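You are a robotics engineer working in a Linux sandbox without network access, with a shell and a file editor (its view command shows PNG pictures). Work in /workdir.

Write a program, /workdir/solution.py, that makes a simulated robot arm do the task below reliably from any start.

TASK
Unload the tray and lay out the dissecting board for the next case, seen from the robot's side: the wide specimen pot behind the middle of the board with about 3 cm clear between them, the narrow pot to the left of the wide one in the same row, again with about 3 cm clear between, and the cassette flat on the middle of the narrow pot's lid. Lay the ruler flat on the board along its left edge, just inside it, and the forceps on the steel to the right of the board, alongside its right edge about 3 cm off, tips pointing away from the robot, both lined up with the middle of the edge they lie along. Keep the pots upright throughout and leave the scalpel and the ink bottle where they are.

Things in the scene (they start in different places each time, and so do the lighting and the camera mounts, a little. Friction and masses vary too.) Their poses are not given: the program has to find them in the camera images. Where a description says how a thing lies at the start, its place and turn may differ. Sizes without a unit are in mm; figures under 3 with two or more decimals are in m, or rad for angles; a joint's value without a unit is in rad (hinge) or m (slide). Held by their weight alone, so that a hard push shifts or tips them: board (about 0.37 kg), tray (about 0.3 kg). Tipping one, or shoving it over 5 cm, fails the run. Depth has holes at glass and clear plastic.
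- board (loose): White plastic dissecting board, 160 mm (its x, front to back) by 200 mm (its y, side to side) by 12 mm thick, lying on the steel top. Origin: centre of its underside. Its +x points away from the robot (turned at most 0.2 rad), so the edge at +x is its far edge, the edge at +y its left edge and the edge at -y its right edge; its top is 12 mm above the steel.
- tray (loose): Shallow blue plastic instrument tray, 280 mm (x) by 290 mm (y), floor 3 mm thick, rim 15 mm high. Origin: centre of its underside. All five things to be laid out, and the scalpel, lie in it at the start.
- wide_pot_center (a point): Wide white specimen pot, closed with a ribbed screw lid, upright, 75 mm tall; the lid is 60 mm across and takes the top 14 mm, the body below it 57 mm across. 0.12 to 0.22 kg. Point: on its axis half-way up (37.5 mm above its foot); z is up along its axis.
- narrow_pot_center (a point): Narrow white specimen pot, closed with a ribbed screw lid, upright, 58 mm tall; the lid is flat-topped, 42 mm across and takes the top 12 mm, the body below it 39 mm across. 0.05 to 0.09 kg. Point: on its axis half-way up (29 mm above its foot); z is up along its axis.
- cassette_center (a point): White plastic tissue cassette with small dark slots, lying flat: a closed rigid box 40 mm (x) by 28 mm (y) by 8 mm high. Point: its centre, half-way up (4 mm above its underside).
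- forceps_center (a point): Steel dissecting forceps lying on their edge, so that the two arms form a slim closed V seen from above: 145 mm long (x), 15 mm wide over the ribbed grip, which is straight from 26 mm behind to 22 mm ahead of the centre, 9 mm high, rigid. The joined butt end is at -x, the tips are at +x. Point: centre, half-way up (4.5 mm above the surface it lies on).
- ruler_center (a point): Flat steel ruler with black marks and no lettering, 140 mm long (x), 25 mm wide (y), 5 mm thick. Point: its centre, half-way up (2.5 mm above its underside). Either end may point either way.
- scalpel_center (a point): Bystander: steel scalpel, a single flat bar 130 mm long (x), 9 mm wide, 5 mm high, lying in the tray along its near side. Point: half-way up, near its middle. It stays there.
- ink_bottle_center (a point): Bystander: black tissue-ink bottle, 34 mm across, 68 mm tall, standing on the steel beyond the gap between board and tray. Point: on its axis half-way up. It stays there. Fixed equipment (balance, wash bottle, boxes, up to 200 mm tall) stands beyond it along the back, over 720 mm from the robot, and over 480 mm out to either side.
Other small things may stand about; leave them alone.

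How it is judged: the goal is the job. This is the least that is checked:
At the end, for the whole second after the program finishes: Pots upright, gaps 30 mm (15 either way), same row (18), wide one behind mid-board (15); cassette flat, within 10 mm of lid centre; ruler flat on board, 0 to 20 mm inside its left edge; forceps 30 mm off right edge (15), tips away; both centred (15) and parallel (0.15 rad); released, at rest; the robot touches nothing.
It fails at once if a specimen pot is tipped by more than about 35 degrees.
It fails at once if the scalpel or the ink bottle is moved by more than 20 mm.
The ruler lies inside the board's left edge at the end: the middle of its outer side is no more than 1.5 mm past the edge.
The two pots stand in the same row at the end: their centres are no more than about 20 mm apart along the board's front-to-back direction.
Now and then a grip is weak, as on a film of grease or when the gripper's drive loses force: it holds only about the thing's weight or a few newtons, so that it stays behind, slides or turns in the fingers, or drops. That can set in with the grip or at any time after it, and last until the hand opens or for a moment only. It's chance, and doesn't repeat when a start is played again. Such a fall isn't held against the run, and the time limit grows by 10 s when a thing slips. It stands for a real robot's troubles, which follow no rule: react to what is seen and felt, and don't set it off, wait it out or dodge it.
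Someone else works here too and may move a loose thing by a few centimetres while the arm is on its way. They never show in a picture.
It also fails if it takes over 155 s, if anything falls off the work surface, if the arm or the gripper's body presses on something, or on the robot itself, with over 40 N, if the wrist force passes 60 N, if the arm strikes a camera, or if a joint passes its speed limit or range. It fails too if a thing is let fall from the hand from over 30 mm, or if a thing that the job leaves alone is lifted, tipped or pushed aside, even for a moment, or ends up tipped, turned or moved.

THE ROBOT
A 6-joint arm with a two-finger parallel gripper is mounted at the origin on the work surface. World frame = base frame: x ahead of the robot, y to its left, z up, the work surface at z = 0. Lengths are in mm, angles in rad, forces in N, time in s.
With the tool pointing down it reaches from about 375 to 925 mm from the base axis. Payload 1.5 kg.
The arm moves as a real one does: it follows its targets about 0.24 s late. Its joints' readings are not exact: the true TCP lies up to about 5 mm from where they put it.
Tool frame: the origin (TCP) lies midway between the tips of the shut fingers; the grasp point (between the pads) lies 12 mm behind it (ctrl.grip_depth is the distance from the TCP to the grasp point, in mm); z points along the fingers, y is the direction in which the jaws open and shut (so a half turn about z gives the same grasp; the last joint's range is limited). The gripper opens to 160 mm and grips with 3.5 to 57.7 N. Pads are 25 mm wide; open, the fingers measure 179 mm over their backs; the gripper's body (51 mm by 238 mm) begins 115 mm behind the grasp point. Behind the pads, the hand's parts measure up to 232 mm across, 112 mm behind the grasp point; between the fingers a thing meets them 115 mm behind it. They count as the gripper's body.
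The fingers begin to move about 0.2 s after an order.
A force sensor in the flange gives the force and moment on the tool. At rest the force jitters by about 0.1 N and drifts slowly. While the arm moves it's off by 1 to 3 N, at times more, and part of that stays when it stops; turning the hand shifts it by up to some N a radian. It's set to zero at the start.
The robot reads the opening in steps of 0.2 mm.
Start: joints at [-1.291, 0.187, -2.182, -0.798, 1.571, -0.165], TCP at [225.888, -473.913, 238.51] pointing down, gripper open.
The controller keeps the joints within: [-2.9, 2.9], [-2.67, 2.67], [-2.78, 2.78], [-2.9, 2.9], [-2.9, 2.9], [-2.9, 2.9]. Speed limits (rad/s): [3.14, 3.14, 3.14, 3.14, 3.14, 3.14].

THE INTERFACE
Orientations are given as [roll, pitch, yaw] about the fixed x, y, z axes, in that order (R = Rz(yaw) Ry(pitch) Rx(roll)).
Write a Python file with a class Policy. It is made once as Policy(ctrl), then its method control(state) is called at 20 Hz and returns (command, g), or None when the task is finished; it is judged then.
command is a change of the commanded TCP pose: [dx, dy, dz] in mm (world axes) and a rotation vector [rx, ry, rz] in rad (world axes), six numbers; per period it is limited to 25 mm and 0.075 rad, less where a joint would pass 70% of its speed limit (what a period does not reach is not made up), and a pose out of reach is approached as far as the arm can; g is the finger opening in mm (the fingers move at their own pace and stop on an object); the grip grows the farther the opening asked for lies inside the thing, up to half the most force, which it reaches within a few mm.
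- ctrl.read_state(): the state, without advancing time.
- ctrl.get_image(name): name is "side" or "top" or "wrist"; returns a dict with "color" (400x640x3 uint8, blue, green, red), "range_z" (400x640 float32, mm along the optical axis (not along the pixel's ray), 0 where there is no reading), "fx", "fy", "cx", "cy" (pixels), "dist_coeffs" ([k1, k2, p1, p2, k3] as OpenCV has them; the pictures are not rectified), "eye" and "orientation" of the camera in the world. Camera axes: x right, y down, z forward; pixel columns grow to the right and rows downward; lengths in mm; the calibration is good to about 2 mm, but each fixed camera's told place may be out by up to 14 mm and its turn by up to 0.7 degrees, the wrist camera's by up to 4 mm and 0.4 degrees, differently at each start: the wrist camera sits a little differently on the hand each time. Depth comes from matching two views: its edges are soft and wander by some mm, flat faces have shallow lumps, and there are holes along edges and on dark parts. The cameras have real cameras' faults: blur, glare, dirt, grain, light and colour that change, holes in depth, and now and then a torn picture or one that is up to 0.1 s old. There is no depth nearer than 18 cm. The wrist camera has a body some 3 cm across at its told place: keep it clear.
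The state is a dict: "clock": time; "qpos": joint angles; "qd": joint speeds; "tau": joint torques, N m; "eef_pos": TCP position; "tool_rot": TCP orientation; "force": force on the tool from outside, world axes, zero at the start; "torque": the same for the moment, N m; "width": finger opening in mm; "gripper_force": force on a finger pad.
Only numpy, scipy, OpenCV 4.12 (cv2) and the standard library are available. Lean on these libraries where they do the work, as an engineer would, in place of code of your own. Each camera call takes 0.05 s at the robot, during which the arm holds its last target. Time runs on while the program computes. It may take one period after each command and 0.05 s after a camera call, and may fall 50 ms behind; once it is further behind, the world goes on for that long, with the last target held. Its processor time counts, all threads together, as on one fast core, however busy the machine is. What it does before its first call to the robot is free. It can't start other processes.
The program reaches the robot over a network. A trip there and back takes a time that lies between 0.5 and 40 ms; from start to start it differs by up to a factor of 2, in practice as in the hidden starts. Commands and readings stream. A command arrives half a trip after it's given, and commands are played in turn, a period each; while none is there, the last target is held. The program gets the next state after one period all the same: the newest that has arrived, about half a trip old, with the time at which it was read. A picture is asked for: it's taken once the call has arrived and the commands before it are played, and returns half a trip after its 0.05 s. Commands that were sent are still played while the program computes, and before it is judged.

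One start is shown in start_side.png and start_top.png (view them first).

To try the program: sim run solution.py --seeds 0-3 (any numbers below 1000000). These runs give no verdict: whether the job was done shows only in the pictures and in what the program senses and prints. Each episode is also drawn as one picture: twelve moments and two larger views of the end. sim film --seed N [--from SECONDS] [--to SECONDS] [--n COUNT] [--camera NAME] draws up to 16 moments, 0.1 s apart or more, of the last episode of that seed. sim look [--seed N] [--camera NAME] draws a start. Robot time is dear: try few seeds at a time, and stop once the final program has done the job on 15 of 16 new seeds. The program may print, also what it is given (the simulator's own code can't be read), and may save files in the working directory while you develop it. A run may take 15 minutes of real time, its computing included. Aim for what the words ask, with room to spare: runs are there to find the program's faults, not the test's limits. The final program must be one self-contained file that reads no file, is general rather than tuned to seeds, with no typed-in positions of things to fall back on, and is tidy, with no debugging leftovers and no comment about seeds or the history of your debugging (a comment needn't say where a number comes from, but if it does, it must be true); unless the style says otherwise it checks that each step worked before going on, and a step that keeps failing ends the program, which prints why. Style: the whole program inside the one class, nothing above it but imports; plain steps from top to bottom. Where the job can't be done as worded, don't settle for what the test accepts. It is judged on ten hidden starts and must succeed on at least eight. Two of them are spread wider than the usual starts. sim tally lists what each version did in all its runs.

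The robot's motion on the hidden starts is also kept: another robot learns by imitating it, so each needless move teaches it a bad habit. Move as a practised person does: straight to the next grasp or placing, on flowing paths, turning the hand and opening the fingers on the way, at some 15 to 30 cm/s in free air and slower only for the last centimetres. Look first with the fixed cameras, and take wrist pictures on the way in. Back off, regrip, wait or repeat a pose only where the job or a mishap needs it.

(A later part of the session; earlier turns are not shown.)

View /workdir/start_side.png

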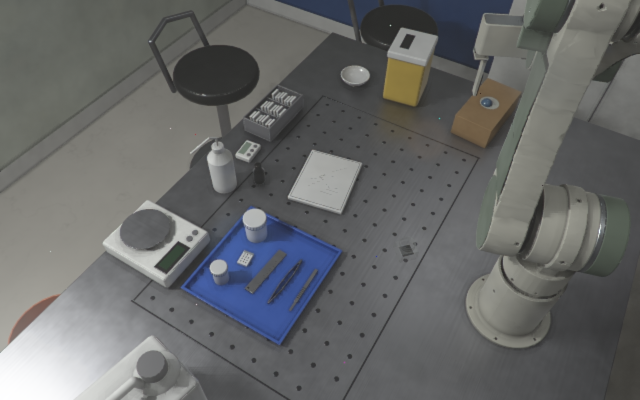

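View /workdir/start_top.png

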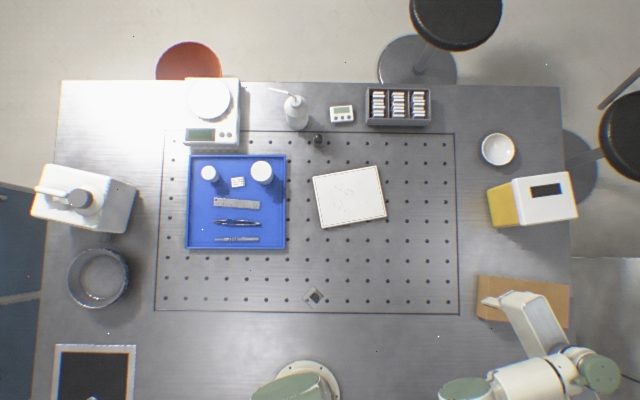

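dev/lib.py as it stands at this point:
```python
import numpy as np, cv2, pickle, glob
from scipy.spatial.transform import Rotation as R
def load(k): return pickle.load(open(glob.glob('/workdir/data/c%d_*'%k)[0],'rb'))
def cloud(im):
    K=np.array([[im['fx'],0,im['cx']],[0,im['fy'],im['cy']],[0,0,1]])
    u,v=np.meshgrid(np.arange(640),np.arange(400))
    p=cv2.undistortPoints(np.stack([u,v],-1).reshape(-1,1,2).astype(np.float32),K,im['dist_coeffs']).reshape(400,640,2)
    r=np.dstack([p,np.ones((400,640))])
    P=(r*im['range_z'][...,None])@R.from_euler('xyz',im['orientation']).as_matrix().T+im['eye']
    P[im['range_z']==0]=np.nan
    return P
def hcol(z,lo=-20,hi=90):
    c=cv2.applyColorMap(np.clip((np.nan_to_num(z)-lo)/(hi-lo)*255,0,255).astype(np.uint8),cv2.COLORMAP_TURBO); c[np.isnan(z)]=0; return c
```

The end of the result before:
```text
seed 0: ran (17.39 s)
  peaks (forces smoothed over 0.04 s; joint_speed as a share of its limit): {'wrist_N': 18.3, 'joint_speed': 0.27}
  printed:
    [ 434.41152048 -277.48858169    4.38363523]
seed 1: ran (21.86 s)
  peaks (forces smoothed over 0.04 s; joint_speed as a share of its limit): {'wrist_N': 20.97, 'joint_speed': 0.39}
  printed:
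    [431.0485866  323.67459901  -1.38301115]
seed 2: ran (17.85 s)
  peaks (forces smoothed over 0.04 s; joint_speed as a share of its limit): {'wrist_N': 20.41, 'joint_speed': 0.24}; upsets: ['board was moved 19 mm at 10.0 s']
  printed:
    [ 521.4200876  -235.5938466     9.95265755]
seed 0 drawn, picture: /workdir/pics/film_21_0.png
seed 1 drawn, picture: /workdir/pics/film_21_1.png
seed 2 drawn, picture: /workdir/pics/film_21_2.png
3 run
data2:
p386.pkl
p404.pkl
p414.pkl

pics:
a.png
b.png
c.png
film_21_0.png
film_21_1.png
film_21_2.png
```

```bash
cd /workdir; cat > dev/v2.py <<'E'
from lib import *
np.set_printoptions(precision=2,suppress=True,linewidth=200)
for f in ('386','414','404'):
    log,ims,top=pickle.load(open('/workdir/data2/p%s.pkl'%f,'rb'))
    o=[]
    for tag,im,st in ims:
        P=cloud(im); z=P[...,2]; z0=np.nanmedian(z)
        Rt=R.from_euler('xyz',st['tool_rot'])
        print(tag,st['clock'],z0,st['eef_pos'],st['tool_rot'],Rt.inv().apply(im['eye']-st['eef_pos']),(Rt.inv()*R.from_euler('xyz',im['orientation'])).as_euler('xyz'),st['width'])
        if tag in('t200','t110','t40','b120','touch'): o.append(np.hstack([im['color'],hcol(z-z0,-8,22)]))
    cv2.imwrite('/workdir/pics/w%s.png'%f,np.vstack(o))
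for p,g,st in log[::3][:-20]+log[-60:]:
    print('%.2f'%st['clock'],p,g,st['eef_pos']-p[:3],st['tool_rot'],st['force'],'%.1f %.1f'%(st['width'],st['gripper_force']))
E
python3 dev/v2.py
```

View /workdir/pics/w386.png

View /workdir/pics/w414.png

View /workdir/pics/film_21_2.png

```text
mv 0.6417 0.9451349981483759 [ 227.69 -465.62  237.56] [-3.14  0.   -1.13] [  70.69   12.49 -197.4 ] [-0.22  0.    1.57] 160.024
mv 1.225 0.8719056791630351 [ 238.59 -425.44  236.65] [ 3.14 -0.   -1.15] [  74.05   14.95 -197.77] [-0.22  0.    1.57] 160.024
mv 1.8 0.765246795624023 [ 256.86 -355.89  233.83] [-3.14 -0.   -1.19] [  75.79   15.83 -197.83] [-0.22  0.    1.57] 160.024
mv 2.375 0.6749895564165342 [ 282.18 -261.55  230.5 ] [-3.14 -0.   -1.25] [  77.82   16.58 -197.7 ] [-0.22  0.    1.57] 160.024
mv 2.9583 0.5925099068981581 [ 312.17 -148.07  225.88] [-3.14 -0.   -1.31] [  81.02   17.44 -198.09] [-0.22  0.    1.56] 160.024
mv 3.5333 0.6661887639901352 [341.06 -31.39 220.1 ] [-3.14 -0.   -1.37] [  79.81   15.73 -198.38] [-0.22 -0.    1.57] 160.024
mv 4.1167 0.7019184853878073 [370.96  84.18 215.28] [-3.14 -0.   -1.44] [  80.96   15.54 -198.16] [-0.22  0.    1.56] 160.024
mv 4.6917 0.8369548049277 [395.94 182.59 210.61] [-3.14  0.   -1.49] [  77.71   13.77 -198.04] [-0.22  0.    1.57] 160.024
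mv 5.2667 1.135564117338248 [415.82 259.99 206.97] [-3.14  0.   -1.54] [  75.25   12.72 -197.95] [-0.22 -0.    1.57] 160.024
mv 5.8417 1.4430183013897704 [428.   307.16 204.52] [ 3.14 -0.   -1.56] [  72.09   11.79 -197.76] [-0.22  0.    1.57] 160.024
t200 6.6667 1.5941589489389685 [431.65 321.41 204.08] [-3.14 -0.   -1.57] [  68.96   11.11 -197.58] [-0.22  0.    1.57] 160.024
t110 8.0 1.7178844379877773 [431.93 321.73 114.59] [-3.14  0.   -1.57] [  68.91   11.05 -197.75] [-0.22  0.    1.57] 62.178000000000004
t85 9.075 2.0447610840598713 [412.02 321.63  89.44] [-3.14  0.   -1.57] [  68.91   11.04 -197.66] [-0.22  0.    1.57] 40.006
t40 10.1583 2.3534677844110092 [392.16 321.77  44.71] [-3.14  0.   -1.57] [  68.9    11.01 -197.75] [-0.22  0.    1.57] 40.006
mv 11.2333 0.9996559074502329 [392.67 309.05 122.49] [ 3.14 -0.   -1.53] [  65.43   12.02 -197.69] [-0.22 -0.    1.58] 0.482
mv 11.8083 0.342356851362581 [403.15 250.73 123.47] [ 3.14 -0.   -1.36] [  60.73   12.36 -197.55] [-0.22  0.    1.59] 0.482
mv 12.3917 -0.037590737888592685 [420.22 150.81 123.79] [ 3.14  0.   -1.08] [  56.16    9.45 -197.55] [-0.22  0.    1.61] 0.482
mv 12.9667 -0.060224715617493985 [439.24  34.26 124.3 ] [-3.14 -0.   -0.74] [  59.04    5.97 -197.24] [-0.22  0.    1.61] 0.482
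mv 13.55 0.1983991979255677 [458.13 -82.85 124.22] [ 3.14 -0.   -0.4 ] [  61.87    2.97 -197.64] [-0.22  0.    1.61] 0.482
mv 14.125 0.27687069529577 [ 471.74 -170.66  123.8 ] [-3.14  0.   -0.15] [  66.55    5.65 -197.63] [-0.22  0.    1.59] 0.482
mv 14.7 0.34459908533389694 [ 479.14 -216.66  123.7 ] [-3.14  0.   -0.02] [  68.32    9.29 -197.44] [-0.22  0.    1.58] 0.482
b120 15.375 0.3498255686567404 [ 480.58 -222.    124.04] [-3.14  0.    0.  ] [  68.92   11.06 -197.58] [-0.22  0.    1.57] 0.482
b30 16.6 -0.055989703126002155 [ 481.09 -222.6    34.97] [ 3.14 -0.   -0.  ] [  69.     11.15 -197.82] [-0.22  0.    1.57] 0.482
touch 19.7333 -0.17051437657733004 [ 482.99 -223.76   12.53] [ 3.14 -0.01 -0.  ] [  68.93   11.1  -197.58] [-0.22  0.    1.57] 0.482
mv 0.6417 2.371614506688303 [ 243.2  -457.63  235.11] [ 3.14  0.   -1.16] [  71.04   16.2  -198.2 ] [-0.22  0.    1.56] 160.024
mv 1.2167 2.5359305167822868 [ 316.18 -391.13  224.29] [-3.14 -0.   -1.32] [  74.65   20.34 -198.6 ] [-0.22  0.    1.55] 160.024
mv 1.7917 2.9127279144514944 [ 398.34 -312.95  209.74] [ 3.14  0.   -1.49] [  74.84   17.43 -198.64] [-0.22  0.    1.56] 160.024
t200 2.6667 3.0807969817414573 [ 434.73 -279.87  204.1 ] [ 3.14  0.   -1.57] [  68.98   11.17 -197.58] [-0.22  0.    1.57] 160.024
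t110 3.9917 3.001990922419452 [ 435.32 -279.86  114.63] [-3.14 -0.   -1.57] [  68.96   11.07 -197.74] [-0.22  0.    1.57] 62.66000000000001
t85 5.0667 2.967250870297022 [ 415.34 -279.75   89.45] [-3.14 -0.   -1.57] [  68.93   11.03 -197.67] [-0.22  0.    1.57] 40.006
t40 6.1417 3.28976506178887 [ 395.49 -279.91   44.73] [-3.14 -0.   -1.57] [  68.96   11.03 -197.73] [-0.22  0.    1.57] 40.006
mv 7.2167 2.7564039480819815 [ 396.58 -265.83  122.58] [ 3.14  0.   -1.53] [  72.5    12.57 -197.87] [-0.22 -0.    1.58] 0.482
mv 7.7917 2.5083140820094343 [ 408.76 -202.39  124.06] [-3.14  0.   -1.33] [  76.42   16.44 -197.54] [-0.22  0.    1.6 ] 0.482
mv 8.3667 1.9027201985371391 [427.16 -99.03 124.24] [-3.14 -0.   -1.  ] [  76.99   21.44 -197.57] [-0.22  0.    1.61] 0.482
mv 8.9417 1.6622023262537482 [447.53  20.88 124.79] [-3.14 -0.   -0.62] [  73.65   24.35 -197.62] [-0.22  0.    1.61] 0.482
mv 9.5167 1.5218087896108727 [465.28 128.72 124.42] [-3.14 -0.   -0.28] [  69.66   22.47 -197.63] [-0.22  0.    1.6 ] 0.482
mv 10.0917 1.5375420476927388 [477.38 198.78 123.89] [-3.14  0.   -0.06] [  68.28   16.8  -197.61] [-0.22  0.    1.59] 0.482
b120 10.9667 1.6377247131959507 [480.6  217.7  124.04] [ 3.14  0.   -0.  ] [  68.92   11.15 -197.58] [-0.22  0.    1.57] 0.482
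b30 12.1917 1.2078866625059135 [481.24 218.06  34.98] [-3.14 -0.    0.  ] [  69.01   11.08 -197.81] [-0.22  0.    1.57] 0.482
touch 15.2667 1.1352016669435727 [483.12 218.22  12.63] [-3.14 -0.01 -0.  ] [  68.93   11.11 -197.58] [-0.22  0.    1.57] 0.482
mv 0.65 1.6440991770951996 [ 239.89 -462.54  236.39] [-3.14  0.   -1.15] [  70.19   15.33 -197.82] [-0.22  0.    1.57] 160.024
mv 1.2333 1.7525039517369692 [ 303.96 -412.7   230.35] [-3.14 -0.   -1.24] [  72.5    20.1  -198.11] [-0.22  0.    1.56] 160.024
mv 1.8083 1.813794504248392 [ 394.58 -339.5   219.06] [-3.14  0.   -1.38] [  73.62   19.15 -198.5 ] [-0.22  0.    1.56] 160.024
mv 2.3917 2.0120315994627163 [ 479.6  -271.45  209.01] [-3.14  0.   -1.51] [  73.95   17.5  -198.28] [-0.22  0.    1.56] 160.024
t200 3.3667 2.2505643835630167 [ 521.78 -238.    204.12] [-3.14 -0.   -1.57] [  68.96   11.14 -197.59] [-0.22  0.    1.57] 160.024
t110 4.7 1.7692316869675722 [ 522.29 -237.89  114.61] [-3.14 -0.   -1.57] [  68.94   11.06 -197.75] [-0.22  0.    1.57] 62.66000000000001
t85 5.7833 1.830467744887187 [ 502.35 -237.81   89.43] [-3.14 -0.   -1.57] [  68.92   11.03 -197.68] [-0.22  0.    1.57] 40.006
t40 6.8667 2.2070130127159047 [ 482.51 -237.92   44.73] [-3.14 -0.   -1.57] [  68.94   11.01 -197.75] [-0.22  0.    1.57] 40.006
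mv 7.95 1.680571143565487 [ 481.06 -222.51  122.42] [ 3.14  0.   -1.52] [  72.87   12.16 -197.7 ] [-0.22 -0.    1.58] 0.482
mv 8.525 1.5863704285960125 [ 482.26 -154.15  124.11] [-3.14  0.   -1.28] [  75.92   15.1  -197.54] [-0.22  0.    1.6 ] 0.482
mv 9.1083 0.6233872133880993 [482.5  -42.61 124.33] [-3.14 -0.   -0.9 ] [  77.7    21.32 -197.57] [-0.22  0.    1.61] 0.482
mv 9.6833 0.5571285164825213 [481.86  75.48 125.  ] [-3.14 -0.   -0.49] [  72.97   21.53 -197.6 ] [-0.22  0.    1.6 ] 0.482
mv 10.2667 0.8372670683934587 [480.81 172.47 124.71] [-3.14 -0.   -0.16] [  69.82   20.1  -197.66] [-0.22  0.    1.6 ] 0.482
b120 11.35 0.8868522778066108 [480.63 217.68 124.05] [ 3.14  0.   -0.  ] [  68.92   11.15 -197.58] [-0.22  0.    1.57] 0.482
b30 12.5833 0.6015669448142944 [481.23 218.07  34.98] [-3.14 -0.    0.  ] [  69.01   11.07 -197.82] [-0.22  0.    1.57] 0.482
touch 15.7167 0.8115442337589087 [483.68 218.59  12.67] [-3.14 -0.01  0.  ] [  68.92   11.09 -197.58] [-0.22  0.    1.57] 0.482
0.00 [ 225.6  -471.54  234.41   -1.13] 160 [-0.32 -0.25  0.04] [-3.14  0.01 -1.13] [0. 0. 0.] 160.0 0.0
0.22 [ 230.33 -467.77  233.86   -1.13] 160 [-5.04 -4.05  0.61] [-3.14  0.01 -1.13] [-0.05  0.14  0.1 ] 160.0 0.0
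0.37 [ 240.55 -459.61  232.67   -1.15] 160 [-14.59 -12.22   2.43] [-3.14  0.01 -1.13] [-0.87 -0.38 -0.5 ] 160.0 0.0
0.52 [ 255.88 -447.39  230.89   -1.17] 160 [-24.59 -22.11   6.11] [-3.14  0.   -1.14] [-0.7  -1.09 -0.27] 160.0 0.0
0.75 [ 275.72 -431.56  228.58   -1.2 ] 160 [-27.4  -24.33   7.04] [-3.14  0.   -1.16] [ 0.99 -0.15 -0.38] 160.0 0.0
0.90 [ 299.32 -412.74  225.84   -1.24] 160 [-40.62 -35.35   8.96] [ 3.14 -0.   -1.18] [-0.72 -0.85  0.41] 160.0 0.0
1.05 [ 325.76 -391.66  222.76   -1.28] 160 [-49.9  -42.88  10.01] [ 3.14  0.   -1.2 ] [-0.14 -0.99  0.12] 160.0 0.0
1.28 [ 354.02 -369.11  219.47   -1.32] 160 [-41.56 -36.91  10.  ] [-3.14 -0.   -1.25] [ 0.13 -1.57  0.18] 160.0 0.0
1.43 [ 383.04 -345.97  216.1    -1.36] 160 [-51.64 -44.52  11.  ] [-3.14 -0.   -1.28] [-0.36 -1.53 -0.81] 160.0 0.0
1.58 [ 411.67 -323.13  212.77   -1.41] 160 [-58.04 -49.28  11.46] [-3.14 -0.   -1.32] [-0.91 -0.32  0.1 ] 160.0 0.0
1.73 [ 438.84 -301.46  209.61   -1.45] 160 [-58.33 -49.13  11.05] [-3.14  0.   -1.36] [-0.49 -0.58 -0.39] 160.0 0.0
1.96 [ 463.49 -281.8   206.74   -1.48] 160 [-44.82 -37.95   9.23] [ 3.14  0.   -1.41] [-0.69 -0.27  0.02] 160.0 0.0
2.11 [ 484.68 -264.9   204.27   -1.51] 160 [-46.31 -39.13   9.47] [ 3.14  0.   -1.45] [-0.4  -1.47 -0.86] 160.0 0.0
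2.26 [ 501.58 -251.42  202.31   -1.54] 160 [-40.84 -34.84   8.77] [ 3.14  0.   -1.48] [-0.44 -0.86  0.03] 160.0 0.0
2.49 [ 513.56 -241.86  200.91   -1.56] 160 [-22.12 -20.14   6.79] [-3.14  0.   -1.52] [ 0.35  0.3  -0.19] 160.0 0.0
2.64 [ 520.15 -236.6   200.15   -1.57] 160 [-18.14 -16.58   6.06] [-3.14  0.   -1.54] [-0.45 -0.93 -0.29] 160.0 0.0
2.79 [ 521.42 -235.59  200.     -1.57] 160 [ -9.22 -10.01   5.25] [-3.14  0.   -1.55] [-0.09 -0.55 -0.63] 160.0 0.0
2.94 [ 521.42 -235.59  200.     -1.57] 160 [-2.81 -4.78  4.33] [-3.14  0.   -1.56] [-0.44 -0.5  -0.71] 160.0 0.0
3.09 [ 521.42 -235.59  200.     -1.57] 160 [-0.51 -2.98  4.1 ] [ 3.14  0.   -1.57] [-0.06 -0.65 -0.23] 160.0 0.0
3.24 [ 521.42 -235.59  200.     -1.57] 160 [ 0.15 -2.55  4.13] [-3.14 -0.   -1.57] [-0.35 -1.17  0.11] 160.0 0.0
3.47 [ 521.42 -235.59  184.47   -1.57] 160 [ 0.45 -2.31 19.63] [-3.14 -0.   -1.57] [-0.18 -1.16  0.1 ] 160.0 0.0
3.62 [ 521.42 -235.59  148.6    -1.57] 160 [ 1.56 -2.75 54.52] [-3.14 -0.   -1.57] [-0.47 -0.98  1.43] 160.0 0.0
3.77 [ 521.42 -235.59  117.14   -1.57] 160 [ 2.73 -3.43 70.53] [-3.14 -0.   -1.57] [-1.05 -0.01  1.32] 160.0 0.0
3.92 [ 521.42 -235.59  110.     -1.57] 60 [ 2.   -3.05 45.84] [-3.14 -0.   -1.57] [-0.49 -0.36  0.46] 160.0 0.0
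4.07 [ 521.42 -235.59  110.     -1.57] 60 [ 0.11 -1.91 16.74] [ 3.14  0.   -1.57] [ 0.57 -0.83 -1.62] 160.0 0.0
4.22 [ 521.42 -235.59  110.     -1.57] 60 [ 0.37 -2.03  6.58] [ 3.14  0.   -1.57] [-0.32 -0.19 -0.51] 153.0 0.0
4.37 [ 521.42 -235.59  110.     -1.57] 60 [ 1.45 -2.69  6.04] [-3.14 -0.   -1.57] [ 0.13 -0.86  0.26] 124.6 0.0
4.52 [ 521.42 -235.59  110.     -1.57] 60 [ 1.17 -2.51  5.33] [-3.14 -0.   -1.57] [-0.08 -0.54  0.5 ] 94.2 0.0
4.75 [ 518.49 -235.59  106.34   -1.57] 60 [ 3.74 -2.26  8.14] [-3.14 -0.   -1.57] [-0.17 -0.34  0.38] 61.0 0.0
4.90 [ 507.59 -235.59   92.72   -1.57] 60 [14.61 -2.23 21.5 ] [-3.14 -0.   -1.57] [ 0.06 -0.53  0.45] 60.0 0.0
5.05 [ 501.42 -235.59   85.     -1.57] 60 [17.73 -1.85 24.71] [-3.14 -0.   -1.57] [-0.26 -0.62  0.84] 60.0 0.0
5.20 [ 501.42 -235.59   85.     -1.57] 40 [ 7.6  -1.32 12.37] [ 3.14  0.   -1.57] [-0.64 -0.36 -1.03] 60.0 0.0
5.35 [ 501.42 -235.59   85.     -1.57] 40 [ 2.06 -1.51  5.56] [ 3.14  0.   -1.57] [-0.82 -0.42 -0.04] 59.3 0.0
5.50 [ 501.42 -235.59   85.     -1.57] 40 [ 1.63 -2.3   5.04] [-3.14 -0.   -1.57] [-0.72 -0.63  0.17] 41.9 0.0
5.65 [ 501.42 -235.59   85.     -1.57] 40 [ 1.18 -2.27  4.7 ] [-3.14 -0.   -1.57] [-0.35 -0.29 -0.08] 40.0 0.0
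5.88 [ 495.25 -235.59   71.11   -1.57] 40 [ 6.98 -2.19 18.18] [-3.14 -0.   -1.57] [-0.13 -0.78  0.39] 40.0 0.0
6.03 [ 484.35 -235.59   46.59   -1.57] 40 [17.99 -2.73 41.7 ] [-3.14 -0.   -1.57] [-0.11 -0.03  1.61] 40.0 0.0
6.18 [ 481.42 -235.59   40.     -1.57] 40 [15.11 -2.97 34.6 ] [-3.14 -0.   -1.57] [-0.35  0.01  0.54] 40.0 0.0
6.33 [ 481.42 -235.59   40.     -1.57] 40 [ 4.93 -1.9  13.94] [ 3.14  0.   -1.57] [-0.46 -0.45 -1.33] 40.0 0.0
6.48 [ 481.42 -235.59   40.     -1.57] 40 [ 1.41 -1.96  5.93] [ 3.14  0.   -1.57] [-0.78 -0.61 -0.33] 40.0 0.0
6.63 [ 481.42 -235.59   40.     -1.57] 40 [ 1.66 -2.56  5.47] [-3.14 -0.   -1.57] [-0.73 -0.58 -0.06] 40.0 0.0
6.78 [ 481.42 -235.59   41.96   -1.57] 40 [ 1.29 -2.41  3.04] [-3.14 -0.   -1.57] [-0.28 -1.09 -0.09] 40.0 0.0
7.02 [ 481.42 -235.59   67.64   -1.57] 40 [  0.82  -2.22 -23.25] [-3.14 -0.   -1.57] [-0.15 -0.72  0.45] 40.0 0.0
7.17 [ 481.42 -235.59  103.51   -1.57] 40 [ -0.93  -1.21 -55.64] [ 3.14  0.   -1.57] [-0.26 -0.56 -1.83] 40.0 0.0
7.32 [ 481.42 -235.59  120.     -1.57] 40 [ -0.64  -1.4  -49.11] [ 3.14  0.   -1.57] [-1.74 -0.96 -1.04] 40.0 0.0
7.47 [ 481.41 -232.59  120.     -1.56] 0 [  0.9   -5.34 -18.  ] [-3.14 -0.   -1.57] [-0.15 -0.8   0.91] 40.0 0.0
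7.62 [ 481.38 -223.67  120.     -1.53] 0 [  1.2  -14.47  -0.59] [-3.14 -0.   -1.57] [-0.08 -1.32  1.06] 39.3 0.0
7.77 [ 481.34 -209.06  120.     -1.48] 0 [  0.37 -25.67   2.25] [-3.14 -0.   -1.56] [-0.55 -1.04 -0.27] 14.7 0.0
8.00 [ 481.28 -189.14  120.     -1.41] 0 [ -0.05 -28.84   2.69] [ 3.14  0.   -1.5 ] [-0.01 -1.06  0.27] 0.5 0.0
8.15 [ 481.2  -164.45  120.     -1.32] 0 [  0.55 -42.66   3.54] [ 3.14  0.   -1.47] [ 0.03 -2.07  0.14] 0.5 0.0
8.30 [ 481.11 -135.63  120.     -1.23] 0 [  0.97 -55.47   3.93] [ 3.14  0.   -1.41] [-0.36 -0.54 -0.02] 0.5 0.0
8.45 [ 481.01 -103.45  120.     -1.11] 0 [  1.14 -64.22   4.03] [-3.14  0.   -1.33] [ 0.65 -1.77 -0.37] 0.5 0.0
8.68 [480.9  -68.74 120.    -1.  ] 0 [  1.08 -59.6    4.07] [ 3.14  0.   -1.2 ] [ 0.02  0.64 -0.06] 0.5 0.0
8.82 [480.79 -32.43 120.    -0.87] 0 [  1.69 -73.09   4.35] [-3.14 -0.   -1.11] [ 0.07 -1.41  0.01] 0.5 0.0
8.97 [480.67   4.54 120.    -0.74] 0 [  1.76 -78.38   4.28] [-3.14 -0.   -1.  ] [ 0.45 -0.97  0.26] 0.5 0.0
9.21 [480.56  41.17 120.    -0.62] 0 [  1.8  -60.76   4.36] [-3.14  0.   -0.82] [ 0.92  1.94 -1.13] 0.5 0.0
9.36 [480.45  76.52 120.    -0.49] 0 [  1.65 -71.83   4.39] [-3.14 -0.   -0.73] [ 0.61 -0.12  0.69] 0.5 0.0
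9.51 [480.34 109.64 120.    -0.38] 0 [  1.42 -73.67   4.76] [-3.14 -0.   -0.63] [-0.22 -1.   -0.46] 0.5 0.0
9.73 [480.25 139.68 120.    -0.28] 0 [  1.54 -53.1    4.98] [-3.14 -0.   -0.45] [ 0.22 -0.07 -0.74] 0.5 0.0
9.88 [480.17 165.82 120.    -0.19] 0 [  1.19 -54.63   4.93] [-3.14 -0.   -0.37] [ 0.26  0.11 -0.65] 0.5 0.0
10.03 [480.1  187.39 120.    -0.11] 0 [  0.99 -52.19   4.82] [-3.14 -0.   -0.28] [-0.25  1.37  0.8 ] 0.5 0.0
10.18 [480.05 203.82 120.    -0.06] 0 [  0.91 -43.88   4.79] [-3.14 -0.   -0.2 ] [-0.63  0.05 -0.17] 0.5 0.0
10.42 [480.02 214.67 120.    -0.02] 0 [  0.77 -25.35   4.43] [-3.14 -0.   -0.1 ] [-0.27  1.2   0.33] 0.5 0.0
10.57 [480.   219.67 120.    -0.  ] 0 [  0.54 -19.47   3.99] [ 3.14  0.   -0.06] [ 0.03  0.93 -0.58] 0.5 0.0
10.72 [480. 220. 120.   0.] 0 [ 0.73 -9.96  4.06] [-3.14 -0.   -0.03] [ 0.44  1.98 -0.2 ] 0.5 0.0
10.87 [480. 220. 120.   0.] 0 [ 0.59 -4.59  4.  ] [-3.14  0.   -0.01] [-0.35  1.03 -0.34] 0.5 0.0
11.02 [480. 220. 120.   0.] 0 [ 0.56 -3.02  3.99] [ 3.14  0.   -0.  ] [-0.26  0.58  0.01] 0.5 0.0
11.17 [480. 220. 120.   0.] 0 [ 0.62 -2.56  4.04] [ 3.14  0.   -0.  ] [-0.11  0.82  0.04] 0.5 0.0
11.40 [480.   220.   112.86   0.  ] 0 [ 0.62 -2.28 11.19] [ 3.14  0.   -0.  ] [0.29 0.84 0.05] 0.5 0.0
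11.55 [480.  220.   81.4   0. ] 0 [ 0.68 -2.14 42.27] [ 3.14 -0.   -0.  ] [-0.33  0.91  0.67] 0.5 0.0
11.70 [480.   220.    45.53   0.  ] 0 [ 3.52 -1.23 69.83] [-3.14 -0.01  0.  ] [-0.01  1.32  1.89] 0.5 0.0
11.85 [480. 220.  30.   0.] 0 [ 3.17 -1.4  57.33] [-3.14 -0.    0.  ] [0.44 0.53 1.17] 0.5 0.0
12.00 [480. 220.  30.   0.] 0 [ 1.38 -1.98 24.93] [ 3.14  0.   -0.  ] [ 0.33  0.7  -0.68] 0.5 0.0
12.15 [480. 220.  30.   0.] 0 [-0.2  -2.36  7.87] [ 3.14  0.01 -0.  ] [-0.04  1.85 -0.85] 0.5 0.0
12.30 [480. 220.  30.   0.] 0 [ 1.6  -1.84  6.02] [-3.14 -0.    0.  ] [0.   1.34 0.33] 0.5 0.0
12.45 [480. 220.  30.   0.] 0 [ 1.65 -1.82  5.59] [-3.14 -0.    0.  ] [0.04 1.04 0.01] 0.5 0.0
12.68 [480.  220.   28.5   0. ] 0 [ 1.   -1.99  6.13] [-3.14 -0.    0.  ] [-0.41  0.98  0.34] 0.5 0.0
12.83 [480. 220.  27.   0.] 0 [ 0.88 -2.02  7.06] [-3.14 -0.    0.  ] [-0.2   1.24  0.66] 0.5 0.0
12.98 [480.  220.   25.5   0. ] 0 [ 0.53 -2.12  7.12] [3.14 0.   0.  ] [-0.14  0.85 -0.22] 0.5 0.0
13.13 [480. 220.  24.   0.] 0 [ 0.23 -2.2   7.02] [3.14 0.   0.  ] [-0.27  1.23  0.25] 0.5 0.0
13.28 [480.  220.   22.5   0. ] 0 [-0.02 -2.27  6.95] [3.14 0.   0.  ] [-0.01  1.25  0.16] 0.5 0.0
13.43 [480. 220.  21.   0.] 0 [ 0.33 -2.17  7.11] [3.14 0.   0.  ] [-0.43  0.86  0.21] 0.5 0.0
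13.48 [480.  220.   20.5   0. ] 0 [ 0.41 -2.15  7.15] [3.14 0.   0.  ] [-0.44  0.91  0.45] 0.5 0.0
13.53 [480. 220.  20.   0.] 0 [ 0.46 -2.14  7.17] [3.14 0.   0.  ] [-0.47  1.45  0.08] 0.5 0.0
13.58 [480.  220.   19.5   0. ] 0 [ 0.49 -2.13  7.18] [3.14 0.   0.  ] [-0.42  0.84  0.09] 0.5 0.0
13.63 [480. 220.  19.   0.] 0 [ 0.52 -2.12  7.19] [3.14 0.   0.  ] [0.48 1.16 0.38] 0.5 0.0
13.68 [480.  220.   18.5   0. ] 0 [ 0.54 -2.12  7.2 ] [3.14 0.   0.  ] [0.02 1.39 0.13] 0.5 0.0
13.73 [480. 220.  18.   0.] 0 [ 0.56 -2.11  7.21] [3.14 0.   0.  ] [0.1  1.53 0.26] 0.5 0.0
13.78 [480.  220.   17.5   0. ] 0 [ 0.57 -2.11  7.21] [3.14 0.   0.  ] [ 0.37  1.25 -0.23] 0.5 0.0
13.83 [480. 220.  17.   0.] 0 [ 0.59 -2.11  7.22] [3.14 0.   0.  ] [0.17 1.24 0.33] 0.5 0.0
13.88 [480.  220.   16.5   0. ] 0 [ 0.59 -2.1   7.22] [ 3.14 -0.    0.  ] [ 0.28  1.4  -0.07] 0.5 0.0
13.93 [480. 220.  16.   0.] 0 [ 0.59 -2.08  7.23] [3.14 0.   0.  ] [ 0.46  1.04 -0.3 ] 0.5 0.0
13.98 [480.  220.   15.5   0. ] 0 [ 0.6  -2.08  7.23] [ 3.14 -0.    0.  ] [ 0.09  1.35 -0.28] 0.5 0.0
14.03 [480. 220.  15.   0.] 0 [ 0.6  -2.08  7.23] [ 3.14 -0.    0.  ] [ 0.08  1.   -0.51] 0.5 0.0
14.08 [480.  220.   14.5   0. ] 0 [ 0.61 -2.08  7.23] [ 3.14 -0.    0.  ] [-0.11  1.38 -0.  ] 0.5 0.0
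14.13 [480. 220.  14.   0.] 0 [ 0.61 -2.07  7.23] [ 3.14 -0.    0.  ] [0.19 1.31 0.14] 0.5 0.0
14.18 [480.  220.   13.5   0. ] 0 [ 0.61 -2.08  7.23] [ 3.14 -0.    0.  ] [0.17 1.31 0.02] 0.5 0.0
14.23 [480. 220.  13.   0.] 0 [ 0.61 -2.07  7.23] [ 3.14 -0.    0.  ] [0.08 1.39 0.27] 0.5 0.0
14.28 [480.  220.   12.5   0. ] 0 [ 0.61 -2.07  7.24] [ 3.14 -0.    0.  ] [ 0.07  1.33 -0.13] 0.5 0.0
14.33 [480. 220.  12.   0.] 0 [ 0.61 -2.07  7.24] [-3.14 -0.    0.  ] [0.03 1.91 0.35] 0.5 0.0
14.38 [480.  220.   11.5   0. ] 0 [ 0.62 -2.08  7.24] [ 3.14 -0.    0.  ] [-0.01  1.31  0.32] 0.5 0.0
14.43 [480. 220.  11.   0.] 0 [ 0.62 -2.07  7.24] [-3.14 -0.    0.  ] [-0.14  1.25 -0.15] 0.5 0.0
14.48 [480.  220.   10.5   0. ] 0 [ 0.62 -2.08  7.24] [ 3.14 -0.    0.  ] [-0.2   1.31  0.26] 0.5 0.0
14.53 [480. 220.  10.   0.] 0 [ 0.61 -2.07  7.24] [-3.14 -0.    0.  ] [-0.24  1.41 -0.22] 0.5 0.0
14.58 [480.  220.    9.5   0. ] 0 [ 0.62 -2.07  7.24] [-3.14 -0.    0.  ] [-0.14  1.7   0.06] 0.5 0.0
14.63 [480. 220.   9.   0.] 0 [ 0.61 -2.07  7.24] [ 3.14 -0.    0.  ] [0.16 1.34 0.49] 0.5 0.0
14.68 [480.  220.    8.5   0. ] 0 [ 0.62 -2.07  7.24] [ 3.14 -0.    0.  ] [0.22 1.24 0.06] 0.5 0.0
14.73 [480. 220.   8.   0.] 0 [ 0.62 -2.07  7.24] [ 3.14 -0.    0.  ] [-0.12  1.37  0.25] 0.5 0.0
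14.78 [480.  220.    7.5   0. ] 0 [ 0.61 -2.07  7.24] [-3.14 -0.    0.  ] [-0.23  1.37 -0.19] 0.5 0.0
14.83 [480. 220.   7.   0.] 0 [ 0.62 -2.07  7.24] [-3.14 -0.    0.  ] [-0.34  1.18  0.04] 0.5 0.0
14.88 [480.  220.    6.5   0. ] 0 [ 0.62 -2.07  7.24] [-3.14 -0.    0.  ] [-0.31  1.31 -0.17] 0.5 0.0
14.93 [480. 220.   6.   0.] 0 [ 0.61 -2.07  7.24] [-3.14 -0.    0.  ] [ 0.09  1.47 -0.35] 0.5 0.0
14.98 [480.  220.    5.5   0. ] 0 [ 0.62 -2.07  7.24] [-3.14 -0.    0.  ] [-1.1   1.18  1.86] 0.5 1.3
15.03 [480.  220.    5.5   0. ] 0 [ 0.96 -2.06  7.23] [-3.14 -0.    0.  ] [-2.26  0.41  5.28] 0.5 2.2
15.08 [480.  220.    5.5   0. ] 0 [ 1.5  -1.96  7.21] [-3.14 -0.    0.  ] [-3.71  0.38  9.57] 0.5 4.7
15.13 [480.  220.    5.5   0. ] 0 [ 2.   -1.86  7.19] [-3.14 -0.    0.  ] [-4.37 -0.25 12.7 ] 0.5 6.2
15.18 [480.  220.    5.5   0. ] 0 [ 2.5  -1.72  7.18] [-3.14 -0.01  0.  ] [-4.75 -0.18 14.81] 0.5 7.3
15.23 [480.  220.    5.5   0. ] 0 [ 2.91 -1.61  7.18] [-3.14 -0.01  0.  ] [-4.95 -0.69 16.86] 0.5 8.3
15.28 [480.  220.    5.5   0. ] 0 [ 3.2  -1.54  7.17] [-3.14 -0.01  0.  ] [-5.53 -0.52 18.07] 0.5 8.9
15.33 [480.  220.    5.5   0. ] 0 [ 3.38 -1.49  7.17] [-3.14 -0.01  0.  ] [-5.69 -0.43 18.79] 0.5 9.3
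15.38 [480.  220.    5.5   0. ] 0 [ 3.49 -1.46  7.17] [-3.14 -0.01  0.  ] [-5.43 -0.36 18.94] 0.5 9.5
15.43 [480.  220.    5.5   0. ] 0 [ 3.56 -1.44  7.17] [-3.14 -0.01  0.  ] [-5.45 -0.8  19.53] 0.5 9.6
15.48 [480.  220.    5.5   0. ] 0 [ 3.61 -1.43  7.17] [-3.14 -0.01  0.  ] [-5.47 -0.77 19.94] 0.5 9.7
15.53 [480.  220.    5.5   0. ] 0 [ 3.64 -1.42  7.17] [-3.14 -0.01  0.  ] [-5.75 -0.72 19.88] 0.5 9.7
15.58 [480.  220.    5.5   0. ] 0 [ 3.66 -1.42  7.17] [-3.14 -0.01  0.  ] [-5.52 -0.61 19.84] 0.5 9.7
15.63 [480.   220.     6.64   0.  ] 0 [ 3.67 -1.42  6.02] [-3.14 -0.01  0.  ] [-5.81 -0.3  19.92] 0.5 9.8
15.77 [480.   220.     9.89   0.  ] 0 [ 3.69 -1.41  2.77] [-3.14 -0.01  0.  ] [-5.51 -0.32 20.06] 0.5 9.8
15.82 [480.   220.    14.76   0.  ] 0 [ 3.69 -1.41 -2.09] [-3.14 -0.01  0.  ] [-5.44 -0.48 19.97] 0.5 9.8
15.87 [480.  220.   20.5   0. ] 0 [ 3.69 -1.41 -7.83] [-3.14 -0.01  0.  ] [-5.82 -0.11 19.94] 0.5 9.8
15.92 [480.   220.    26.24   0.  ] 0 [  3.68  -1.41 -13.56] [-3.14 -0.01  0.  ] [-4.75  0.   17.62] 0.5 8.5
15.97 [480.   220.    31.11   0.  ] 0 [  3.58  -1.44 -18.35] [-3.14 -0.01  0.  ] [2.81 1.27 4.35] 0.5 1.9
16.02 [480.   220.    34.36   0.  ] 0 [  1.75  -1.89 -21.54] [-3.14 -0.    0.  ] [ 0.26  0.11 -0.17] 0.5 0.0
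16.07 [480.  220.   35.5   0. ] 0 [ -0.06  -2.08 -21.11] [3.14 0.   0.  ] [-0.79  1.77 -1.99] 0.5 0.0
16.12 [480.  220.   35.5   0. ] 0 [  0.16  -2.16 -16.91] [3.14 0.   0.  ] [-0.55  1.24 -0.64] 0.5 0.0
16.17 [480.  220.   35.5   0. ] 0 [  0.85  -2.   -11.75] [-3.14  0.    0.  ] [-0.12  1.13 -0.38] 0.5 0.0
16.22 [480.  220.   35.5   0. ] 0 [ 1.42 -1.69 -6.63] [-3.14 -0.    0.  ] [-0.26  0.72  0.5 ] 0.5 0.0
16.27 [480.  220.   35.5   0. ] 0 [ 1.99 -1.6  -2.31] [-3.14 -0.    0.  ] [0.38 1.03 0.2 ] 0.5 0.0
16.32 [480.  220.   35.5   0. ] 0 [ 2.18 -1.59  0.63] [-3.14 -0.    0.  ] [0.   1.36 0.73] 0.5 0.0
16.37 [480.  220.   35.5   0. ] 0 [ 1.87 -1.6   2.21] [-3.14 -0.    0.  ] [-0.    1.21  0.53] 0.5 0.0
16.42 [480.  220.   35.5   0. ] 0 [ 1.38 -1.79  2.87] [-3.14 -0.    0.  ] [0.05 1.27 0.24] 0.5 0.0
16.47 [480.  220.   35.5   0. ] 0 [ 0.92 -1.93  3.08] [-3.14 -0.    0.  ] [-0.01  0.92 -0.28] 0.5 0.0
```

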